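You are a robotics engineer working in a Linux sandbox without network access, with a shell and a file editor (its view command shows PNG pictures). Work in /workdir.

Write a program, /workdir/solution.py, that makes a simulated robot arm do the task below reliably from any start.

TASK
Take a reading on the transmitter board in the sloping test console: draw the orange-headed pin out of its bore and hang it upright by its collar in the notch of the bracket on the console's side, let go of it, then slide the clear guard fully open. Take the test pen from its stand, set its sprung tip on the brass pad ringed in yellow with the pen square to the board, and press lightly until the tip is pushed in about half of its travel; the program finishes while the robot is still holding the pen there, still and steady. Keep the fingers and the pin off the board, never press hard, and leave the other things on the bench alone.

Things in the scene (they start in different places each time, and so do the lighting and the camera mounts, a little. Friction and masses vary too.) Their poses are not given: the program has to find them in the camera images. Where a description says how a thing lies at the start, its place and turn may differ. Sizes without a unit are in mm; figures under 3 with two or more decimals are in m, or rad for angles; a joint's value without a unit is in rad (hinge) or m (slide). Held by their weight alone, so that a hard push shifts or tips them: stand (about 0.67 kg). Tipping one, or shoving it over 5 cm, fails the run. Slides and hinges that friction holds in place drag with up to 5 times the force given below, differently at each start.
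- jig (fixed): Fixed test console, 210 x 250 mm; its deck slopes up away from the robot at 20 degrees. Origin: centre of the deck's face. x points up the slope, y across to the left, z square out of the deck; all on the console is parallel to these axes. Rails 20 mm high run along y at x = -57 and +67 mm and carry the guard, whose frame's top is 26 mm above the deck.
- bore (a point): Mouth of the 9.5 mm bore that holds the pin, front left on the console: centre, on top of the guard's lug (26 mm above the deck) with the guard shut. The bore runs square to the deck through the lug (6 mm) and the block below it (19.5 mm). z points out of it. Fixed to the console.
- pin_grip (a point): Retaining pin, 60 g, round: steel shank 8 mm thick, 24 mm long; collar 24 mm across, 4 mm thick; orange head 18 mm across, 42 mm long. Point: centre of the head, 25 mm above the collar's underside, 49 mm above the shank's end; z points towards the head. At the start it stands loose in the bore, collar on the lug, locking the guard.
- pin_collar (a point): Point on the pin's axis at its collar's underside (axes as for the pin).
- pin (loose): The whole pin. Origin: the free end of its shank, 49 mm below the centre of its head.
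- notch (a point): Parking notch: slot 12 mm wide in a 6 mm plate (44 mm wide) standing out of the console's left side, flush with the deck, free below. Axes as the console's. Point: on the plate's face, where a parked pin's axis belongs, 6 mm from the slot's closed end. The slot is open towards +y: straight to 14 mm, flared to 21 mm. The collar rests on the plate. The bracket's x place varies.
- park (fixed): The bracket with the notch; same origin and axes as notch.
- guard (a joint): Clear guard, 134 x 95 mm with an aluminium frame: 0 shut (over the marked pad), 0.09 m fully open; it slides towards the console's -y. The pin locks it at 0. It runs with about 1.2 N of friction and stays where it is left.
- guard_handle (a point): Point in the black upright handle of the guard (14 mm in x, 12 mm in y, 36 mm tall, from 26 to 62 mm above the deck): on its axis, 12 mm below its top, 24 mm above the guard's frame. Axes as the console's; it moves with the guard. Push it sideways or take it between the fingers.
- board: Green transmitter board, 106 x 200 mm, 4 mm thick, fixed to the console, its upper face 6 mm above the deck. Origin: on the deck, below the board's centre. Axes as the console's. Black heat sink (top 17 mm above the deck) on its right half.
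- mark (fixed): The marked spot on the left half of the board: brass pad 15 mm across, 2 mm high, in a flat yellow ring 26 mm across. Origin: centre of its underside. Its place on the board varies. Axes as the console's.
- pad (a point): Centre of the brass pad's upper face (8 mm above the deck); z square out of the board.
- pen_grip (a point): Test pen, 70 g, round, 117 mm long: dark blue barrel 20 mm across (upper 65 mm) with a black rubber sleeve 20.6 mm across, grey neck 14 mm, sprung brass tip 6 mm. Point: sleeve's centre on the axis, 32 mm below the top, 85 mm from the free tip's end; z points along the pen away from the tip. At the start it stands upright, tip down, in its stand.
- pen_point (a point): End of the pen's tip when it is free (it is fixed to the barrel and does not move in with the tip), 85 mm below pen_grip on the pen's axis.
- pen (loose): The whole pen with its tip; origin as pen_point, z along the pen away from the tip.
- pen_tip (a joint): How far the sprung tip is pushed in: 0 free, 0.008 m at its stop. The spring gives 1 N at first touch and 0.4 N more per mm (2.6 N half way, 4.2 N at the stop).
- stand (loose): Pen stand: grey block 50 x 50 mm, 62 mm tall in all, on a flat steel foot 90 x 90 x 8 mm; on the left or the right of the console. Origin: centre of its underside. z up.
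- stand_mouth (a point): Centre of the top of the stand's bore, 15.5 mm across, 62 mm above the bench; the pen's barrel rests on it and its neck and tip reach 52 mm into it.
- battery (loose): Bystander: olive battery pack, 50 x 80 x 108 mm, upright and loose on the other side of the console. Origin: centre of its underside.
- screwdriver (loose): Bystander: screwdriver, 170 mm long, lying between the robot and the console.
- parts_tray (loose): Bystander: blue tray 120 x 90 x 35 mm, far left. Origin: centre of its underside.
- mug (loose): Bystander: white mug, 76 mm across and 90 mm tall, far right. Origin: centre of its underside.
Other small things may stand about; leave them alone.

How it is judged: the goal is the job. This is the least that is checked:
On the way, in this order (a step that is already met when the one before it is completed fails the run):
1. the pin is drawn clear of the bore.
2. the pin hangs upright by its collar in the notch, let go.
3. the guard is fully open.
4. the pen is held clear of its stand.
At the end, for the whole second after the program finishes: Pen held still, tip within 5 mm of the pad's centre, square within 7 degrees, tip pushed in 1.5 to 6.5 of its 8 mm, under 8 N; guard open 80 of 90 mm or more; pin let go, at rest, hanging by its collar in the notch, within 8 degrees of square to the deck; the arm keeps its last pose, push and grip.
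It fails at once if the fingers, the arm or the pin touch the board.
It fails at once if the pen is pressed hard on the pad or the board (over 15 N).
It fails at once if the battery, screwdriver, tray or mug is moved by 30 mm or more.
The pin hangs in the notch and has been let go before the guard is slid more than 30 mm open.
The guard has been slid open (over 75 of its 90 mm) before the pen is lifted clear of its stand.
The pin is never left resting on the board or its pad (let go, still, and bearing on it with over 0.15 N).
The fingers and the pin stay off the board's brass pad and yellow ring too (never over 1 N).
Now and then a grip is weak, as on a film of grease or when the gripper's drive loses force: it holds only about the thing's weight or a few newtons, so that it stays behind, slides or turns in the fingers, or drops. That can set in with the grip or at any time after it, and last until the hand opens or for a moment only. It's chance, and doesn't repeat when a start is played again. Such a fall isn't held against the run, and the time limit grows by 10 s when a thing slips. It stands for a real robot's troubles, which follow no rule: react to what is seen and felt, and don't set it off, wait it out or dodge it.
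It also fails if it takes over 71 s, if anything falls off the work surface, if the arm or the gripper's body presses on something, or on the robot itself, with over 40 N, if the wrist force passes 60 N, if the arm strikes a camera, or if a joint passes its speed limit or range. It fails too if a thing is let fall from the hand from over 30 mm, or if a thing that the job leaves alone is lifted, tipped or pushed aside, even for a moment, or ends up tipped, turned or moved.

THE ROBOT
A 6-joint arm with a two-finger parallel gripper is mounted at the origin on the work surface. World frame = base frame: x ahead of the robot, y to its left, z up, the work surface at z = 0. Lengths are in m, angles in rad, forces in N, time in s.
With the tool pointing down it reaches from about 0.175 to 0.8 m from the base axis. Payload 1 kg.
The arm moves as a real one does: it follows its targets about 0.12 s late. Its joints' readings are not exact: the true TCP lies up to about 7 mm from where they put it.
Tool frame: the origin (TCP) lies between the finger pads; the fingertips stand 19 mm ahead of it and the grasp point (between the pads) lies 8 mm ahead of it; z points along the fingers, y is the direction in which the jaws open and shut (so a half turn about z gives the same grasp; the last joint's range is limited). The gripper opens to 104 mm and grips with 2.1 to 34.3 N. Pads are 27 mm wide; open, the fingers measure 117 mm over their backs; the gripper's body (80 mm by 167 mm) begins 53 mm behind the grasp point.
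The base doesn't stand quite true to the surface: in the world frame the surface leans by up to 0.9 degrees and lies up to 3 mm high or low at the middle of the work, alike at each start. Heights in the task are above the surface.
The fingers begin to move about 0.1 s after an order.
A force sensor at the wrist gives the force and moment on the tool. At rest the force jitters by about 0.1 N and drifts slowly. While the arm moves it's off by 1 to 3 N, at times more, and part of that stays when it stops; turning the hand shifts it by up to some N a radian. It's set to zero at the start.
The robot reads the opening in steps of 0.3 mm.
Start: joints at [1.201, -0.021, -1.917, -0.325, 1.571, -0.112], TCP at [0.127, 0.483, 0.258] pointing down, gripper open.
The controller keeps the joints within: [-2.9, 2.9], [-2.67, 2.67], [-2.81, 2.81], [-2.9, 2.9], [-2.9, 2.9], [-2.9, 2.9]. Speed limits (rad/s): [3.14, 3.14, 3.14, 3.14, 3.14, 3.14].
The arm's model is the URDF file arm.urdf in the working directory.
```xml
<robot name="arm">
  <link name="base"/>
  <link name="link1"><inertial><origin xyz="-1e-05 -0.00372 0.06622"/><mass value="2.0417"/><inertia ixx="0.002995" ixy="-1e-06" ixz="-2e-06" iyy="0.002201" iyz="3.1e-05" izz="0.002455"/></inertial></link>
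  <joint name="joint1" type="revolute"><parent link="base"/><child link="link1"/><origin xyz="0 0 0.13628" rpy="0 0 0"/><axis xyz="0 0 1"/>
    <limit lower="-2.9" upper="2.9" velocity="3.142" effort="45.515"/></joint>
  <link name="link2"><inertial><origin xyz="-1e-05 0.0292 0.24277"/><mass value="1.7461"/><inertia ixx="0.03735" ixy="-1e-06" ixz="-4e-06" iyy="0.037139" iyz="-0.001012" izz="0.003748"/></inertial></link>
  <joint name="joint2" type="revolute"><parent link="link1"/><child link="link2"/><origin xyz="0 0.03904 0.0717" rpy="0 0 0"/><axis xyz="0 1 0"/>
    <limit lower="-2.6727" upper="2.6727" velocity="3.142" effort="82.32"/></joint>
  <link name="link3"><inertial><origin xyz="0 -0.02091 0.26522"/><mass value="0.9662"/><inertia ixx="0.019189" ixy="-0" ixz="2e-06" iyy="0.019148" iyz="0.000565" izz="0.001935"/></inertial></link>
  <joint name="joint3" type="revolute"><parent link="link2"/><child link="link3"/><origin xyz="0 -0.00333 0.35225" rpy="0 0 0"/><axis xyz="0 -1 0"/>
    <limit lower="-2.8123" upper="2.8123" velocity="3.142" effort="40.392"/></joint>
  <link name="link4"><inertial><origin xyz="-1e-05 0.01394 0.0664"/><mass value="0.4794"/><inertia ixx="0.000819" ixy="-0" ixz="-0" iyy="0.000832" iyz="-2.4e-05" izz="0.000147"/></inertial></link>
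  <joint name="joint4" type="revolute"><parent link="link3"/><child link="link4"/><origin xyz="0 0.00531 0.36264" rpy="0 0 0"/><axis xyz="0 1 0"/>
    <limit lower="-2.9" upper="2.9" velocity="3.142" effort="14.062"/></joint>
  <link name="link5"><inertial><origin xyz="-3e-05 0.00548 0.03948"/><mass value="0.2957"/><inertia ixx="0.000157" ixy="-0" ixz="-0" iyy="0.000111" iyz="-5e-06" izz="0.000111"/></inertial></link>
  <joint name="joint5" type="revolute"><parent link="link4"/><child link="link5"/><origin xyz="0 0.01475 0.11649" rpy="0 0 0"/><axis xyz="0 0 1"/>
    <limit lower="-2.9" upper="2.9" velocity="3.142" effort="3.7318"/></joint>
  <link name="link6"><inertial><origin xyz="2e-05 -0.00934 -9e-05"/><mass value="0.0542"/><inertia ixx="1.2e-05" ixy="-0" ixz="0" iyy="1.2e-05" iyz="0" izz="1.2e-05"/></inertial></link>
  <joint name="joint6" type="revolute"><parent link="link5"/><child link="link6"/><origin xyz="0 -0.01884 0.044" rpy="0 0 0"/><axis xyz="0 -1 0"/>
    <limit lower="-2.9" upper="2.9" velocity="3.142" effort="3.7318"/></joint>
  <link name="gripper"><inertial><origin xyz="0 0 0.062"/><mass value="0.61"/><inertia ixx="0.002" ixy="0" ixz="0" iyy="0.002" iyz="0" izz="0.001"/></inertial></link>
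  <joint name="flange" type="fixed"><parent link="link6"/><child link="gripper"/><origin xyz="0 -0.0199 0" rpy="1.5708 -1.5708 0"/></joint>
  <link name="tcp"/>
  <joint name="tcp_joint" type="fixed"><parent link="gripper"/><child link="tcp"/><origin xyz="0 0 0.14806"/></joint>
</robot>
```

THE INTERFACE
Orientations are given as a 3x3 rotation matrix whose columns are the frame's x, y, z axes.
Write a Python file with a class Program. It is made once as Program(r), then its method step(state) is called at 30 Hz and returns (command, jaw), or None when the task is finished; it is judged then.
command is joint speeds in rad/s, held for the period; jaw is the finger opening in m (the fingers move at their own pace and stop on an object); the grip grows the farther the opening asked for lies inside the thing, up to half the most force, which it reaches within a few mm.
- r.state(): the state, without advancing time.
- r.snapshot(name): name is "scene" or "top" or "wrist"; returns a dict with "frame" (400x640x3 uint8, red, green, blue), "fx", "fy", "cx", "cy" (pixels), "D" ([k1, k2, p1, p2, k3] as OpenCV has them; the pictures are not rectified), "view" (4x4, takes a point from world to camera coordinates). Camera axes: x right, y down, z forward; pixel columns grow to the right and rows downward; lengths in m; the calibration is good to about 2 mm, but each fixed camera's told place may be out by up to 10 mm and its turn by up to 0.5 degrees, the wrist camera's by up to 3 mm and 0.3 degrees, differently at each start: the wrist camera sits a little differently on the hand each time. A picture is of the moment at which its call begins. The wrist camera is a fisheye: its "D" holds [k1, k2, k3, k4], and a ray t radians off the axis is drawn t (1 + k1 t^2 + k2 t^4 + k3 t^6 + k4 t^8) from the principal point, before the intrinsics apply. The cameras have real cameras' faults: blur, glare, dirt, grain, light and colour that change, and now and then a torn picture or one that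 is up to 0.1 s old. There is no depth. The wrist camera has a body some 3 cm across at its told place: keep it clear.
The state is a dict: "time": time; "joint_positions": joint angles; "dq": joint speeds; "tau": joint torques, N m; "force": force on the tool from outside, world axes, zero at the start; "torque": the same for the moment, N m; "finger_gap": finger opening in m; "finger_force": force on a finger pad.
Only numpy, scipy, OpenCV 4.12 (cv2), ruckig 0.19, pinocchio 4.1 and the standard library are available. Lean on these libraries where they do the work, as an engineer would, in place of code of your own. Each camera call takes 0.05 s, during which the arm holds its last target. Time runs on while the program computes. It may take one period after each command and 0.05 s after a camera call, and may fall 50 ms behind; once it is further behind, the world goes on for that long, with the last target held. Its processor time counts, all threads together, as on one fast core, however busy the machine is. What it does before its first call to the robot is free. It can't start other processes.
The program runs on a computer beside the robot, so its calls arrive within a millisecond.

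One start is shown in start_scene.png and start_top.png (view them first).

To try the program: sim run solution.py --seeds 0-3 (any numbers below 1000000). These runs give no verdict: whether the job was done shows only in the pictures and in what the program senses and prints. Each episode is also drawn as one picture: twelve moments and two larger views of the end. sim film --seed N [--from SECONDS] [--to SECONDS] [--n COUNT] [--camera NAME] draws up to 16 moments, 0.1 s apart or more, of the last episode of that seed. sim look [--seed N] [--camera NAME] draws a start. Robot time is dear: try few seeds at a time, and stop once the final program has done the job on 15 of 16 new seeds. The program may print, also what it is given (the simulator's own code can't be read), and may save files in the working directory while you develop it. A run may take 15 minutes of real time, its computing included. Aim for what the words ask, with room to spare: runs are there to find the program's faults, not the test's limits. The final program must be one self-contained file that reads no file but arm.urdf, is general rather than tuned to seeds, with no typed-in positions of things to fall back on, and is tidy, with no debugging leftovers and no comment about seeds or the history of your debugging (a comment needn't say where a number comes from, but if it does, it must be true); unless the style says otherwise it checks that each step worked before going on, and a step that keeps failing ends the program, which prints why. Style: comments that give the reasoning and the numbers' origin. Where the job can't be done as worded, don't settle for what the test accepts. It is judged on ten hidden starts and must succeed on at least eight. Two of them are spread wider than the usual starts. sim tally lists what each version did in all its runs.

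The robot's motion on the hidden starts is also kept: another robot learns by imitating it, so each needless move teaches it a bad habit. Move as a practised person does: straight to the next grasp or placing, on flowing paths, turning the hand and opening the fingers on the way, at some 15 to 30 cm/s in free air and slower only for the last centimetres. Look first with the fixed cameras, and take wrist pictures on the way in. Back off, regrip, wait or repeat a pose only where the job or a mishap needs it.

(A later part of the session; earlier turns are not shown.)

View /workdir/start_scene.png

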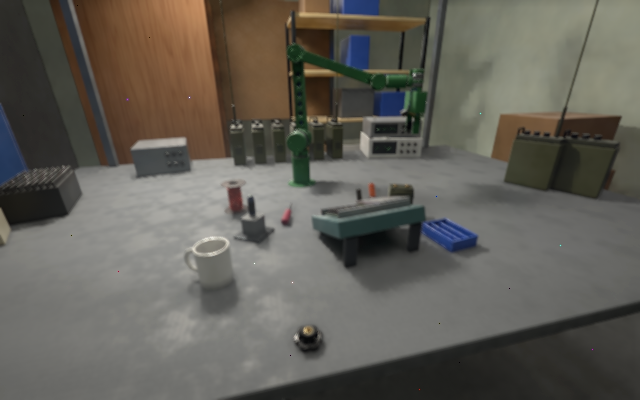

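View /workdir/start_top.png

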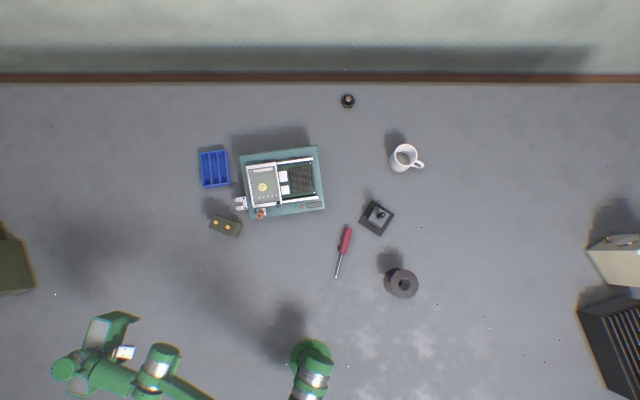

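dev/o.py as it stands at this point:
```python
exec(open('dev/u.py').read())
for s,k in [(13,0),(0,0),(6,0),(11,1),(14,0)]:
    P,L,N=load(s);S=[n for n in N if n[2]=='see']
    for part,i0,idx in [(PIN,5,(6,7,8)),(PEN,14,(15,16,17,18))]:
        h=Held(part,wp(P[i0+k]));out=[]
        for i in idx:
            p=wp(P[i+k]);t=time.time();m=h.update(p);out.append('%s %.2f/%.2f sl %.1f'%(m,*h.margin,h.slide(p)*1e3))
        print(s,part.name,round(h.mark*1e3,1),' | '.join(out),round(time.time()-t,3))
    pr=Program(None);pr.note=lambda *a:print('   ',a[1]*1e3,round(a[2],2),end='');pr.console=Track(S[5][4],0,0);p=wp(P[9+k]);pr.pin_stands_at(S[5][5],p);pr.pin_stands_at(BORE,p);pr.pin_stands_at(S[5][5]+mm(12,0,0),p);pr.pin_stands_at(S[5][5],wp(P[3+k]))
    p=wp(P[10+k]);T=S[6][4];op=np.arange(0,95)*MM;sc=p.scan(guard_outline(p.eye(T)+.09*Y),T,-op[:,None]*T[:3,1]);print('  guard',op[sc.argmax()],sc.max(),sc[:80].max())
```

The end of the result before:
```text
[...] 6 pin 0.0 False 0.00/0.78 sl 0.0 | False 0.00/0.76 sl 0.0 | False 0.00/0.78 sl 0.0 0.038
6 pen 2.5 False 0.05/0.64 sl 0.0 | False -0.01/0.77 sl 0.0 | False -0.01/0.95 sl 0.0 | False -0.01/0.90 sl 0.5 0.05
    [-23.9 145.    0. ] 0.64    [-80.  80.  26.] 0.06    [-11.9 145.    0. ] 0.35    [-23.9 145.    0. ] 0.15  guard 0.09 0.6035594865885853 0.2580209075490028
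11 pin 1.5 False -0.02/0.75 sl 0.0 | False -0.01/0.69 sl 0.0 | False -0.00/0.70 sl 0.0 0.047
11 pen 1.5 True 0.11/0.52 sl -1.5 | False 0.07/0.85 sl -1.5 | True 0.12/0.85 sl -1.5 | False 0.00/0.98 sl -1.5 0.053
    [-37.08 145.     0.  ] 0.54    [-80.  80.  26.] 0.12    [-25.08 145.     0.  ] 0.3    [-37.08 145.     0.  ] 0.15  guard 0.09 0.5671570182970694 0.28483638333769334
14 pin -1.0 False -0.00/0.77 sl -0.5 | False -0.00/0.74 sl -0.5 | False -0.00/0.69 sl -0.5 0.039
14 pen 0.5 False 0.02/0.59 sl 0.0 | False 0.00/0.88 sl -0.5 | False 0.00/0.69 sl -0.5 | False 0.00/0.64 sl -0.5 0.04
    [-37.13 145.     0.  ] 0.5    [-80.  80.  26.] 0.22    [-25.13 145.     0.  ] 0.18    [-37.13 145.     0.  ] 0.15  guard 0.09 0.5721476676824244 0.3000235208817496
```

```bash
cd /workdir; cat > dev/o.py <<'E'
exec(open('dev/u.py').read())
ims=[]
for s,k in [(13,0),(0,0),(6,0),(11,1),(14,0)]:
    P,L,N=load(s)
    for i in (14,15,16,17):
        p=wp(P[i+k]);h=Held(PEN,wp(P[14+k]));m=h.update(p);print(s,i,m,fmt(h.pose),h.margin)
        if s in (0,11,6):
          im=cv2.resize((255*(p.rgb[195:285,310:360,::-1]/255)**.7).astype('u1'),None,fx=6,fy=6,interpolation=cv2.INTER_CUBIC)
          for u in p.place(np.vstack([PEN.top,PEN.lower]),p.tool@h.pose)[0]: cv2.circle(im,tuple(((u-[310,195]+.5)*6).astype(int)),1,(255,0,255),-1)
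          ims.append(im)
grid_(ims,6)
E
python dev/o.py
```

View /workdir/dev/m.png

```text
13 14 False [ 0.  0. 93.][  0.   0. 180.] (np.float64(0.007746794313745142), np.float64(0.4852604040275562))
13 15 False [ 0.  0. 93.][  0.   0. 180.] (np.float64(0.013204322117681522), np.float64(0.7677254285781399))
13 16 False [ 0.  0. 93.][  0.   0. 180.] (np.float64(-0.0040000000000000036), np.float64(0.7449786828623878))
13 17 False [ 0.  0. 93.][  0.   0. 180.] (np.float64(-0.0040000000000000036), np.float64(0.754941682683097))
0 14 True [10.4  0.  91.8][  0.   4. 180.] (np.float64(0.08779123290107971), np.float64(0.5398134914890192))
0 15 True [ 3.   0.  94.9][  0.   2. 180.] (np.float64(0.10505540687729387), np.float64(0.6840817473000951))
0 16 False [ 0.  0. 93.][  0.   0. 180.] (np.float64(0.03345585796127204), np.float64(0.7711556355158488))
0 17 False [ 0.  0. 93.][  0.   0. 180.] (np.float64(0.005654184394412454), np.float64(0.9481617781851027))
6 14 False [ 0.  0. 93.][  0.   0. 180.] (np.float64(-0.006000000000000005), np.float64(0.6276779328783353))
6 15 False [ 0.  0. 93.][  0.   0. 180.] (np.float64(0.05092960278911196), np.float64(0.6406798429373238))
6 16 False [ 0.  0. 93.][  0.   0. 180.] (np.float64(-0.006000000000000005), np.float64(0.7735502238074938))
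6 17 False [ 0.  0. 93.][  0.   0. 180.] (np.float64(-0.006000000000000005), np.float64(0.9536236551072862))
11 14 False [ 0.  0. 93.][  0.   0. 180.] (np.float64(-0.005609573920010158), np.float64(0.5063911607530382))
11 15 True [ 3.   0.  94.9][  0.   2. 180.] (np.float64(0.11153582342418011), np.float64(0.5167679900355223))
11 16 False [ 0.  0. 93.][  0.   0. 180.] (np.float64(-0.0020000000000000018), np.float64(0.9331516067849265))
11 17 False [ 0.  0. 93.][  0.   0. 180.] (np.float64(-0.0020000000000000018), np.float64(0.9840666254361471))
14 14 False [ 0.  0. 93.][  0.   0. 180.] (np.float64(-0.004455811406175236), np.float64(0.5138348870807223))
14 15 False [ 0.  0. 93.][  0.   0. 180.] (np.float64(0.0224623540021871), np.float64(0.5860416250096427))
14 16 False [ 0.  0. 93.][  0.   0. 180.] (np.float64(0.0), np.float64(0.8796098412738906))
14 17 False [ 0.  0. 93.][  0.   0. 180.] (np.float64(0.0), np.float64(0.6858489532437589))
```

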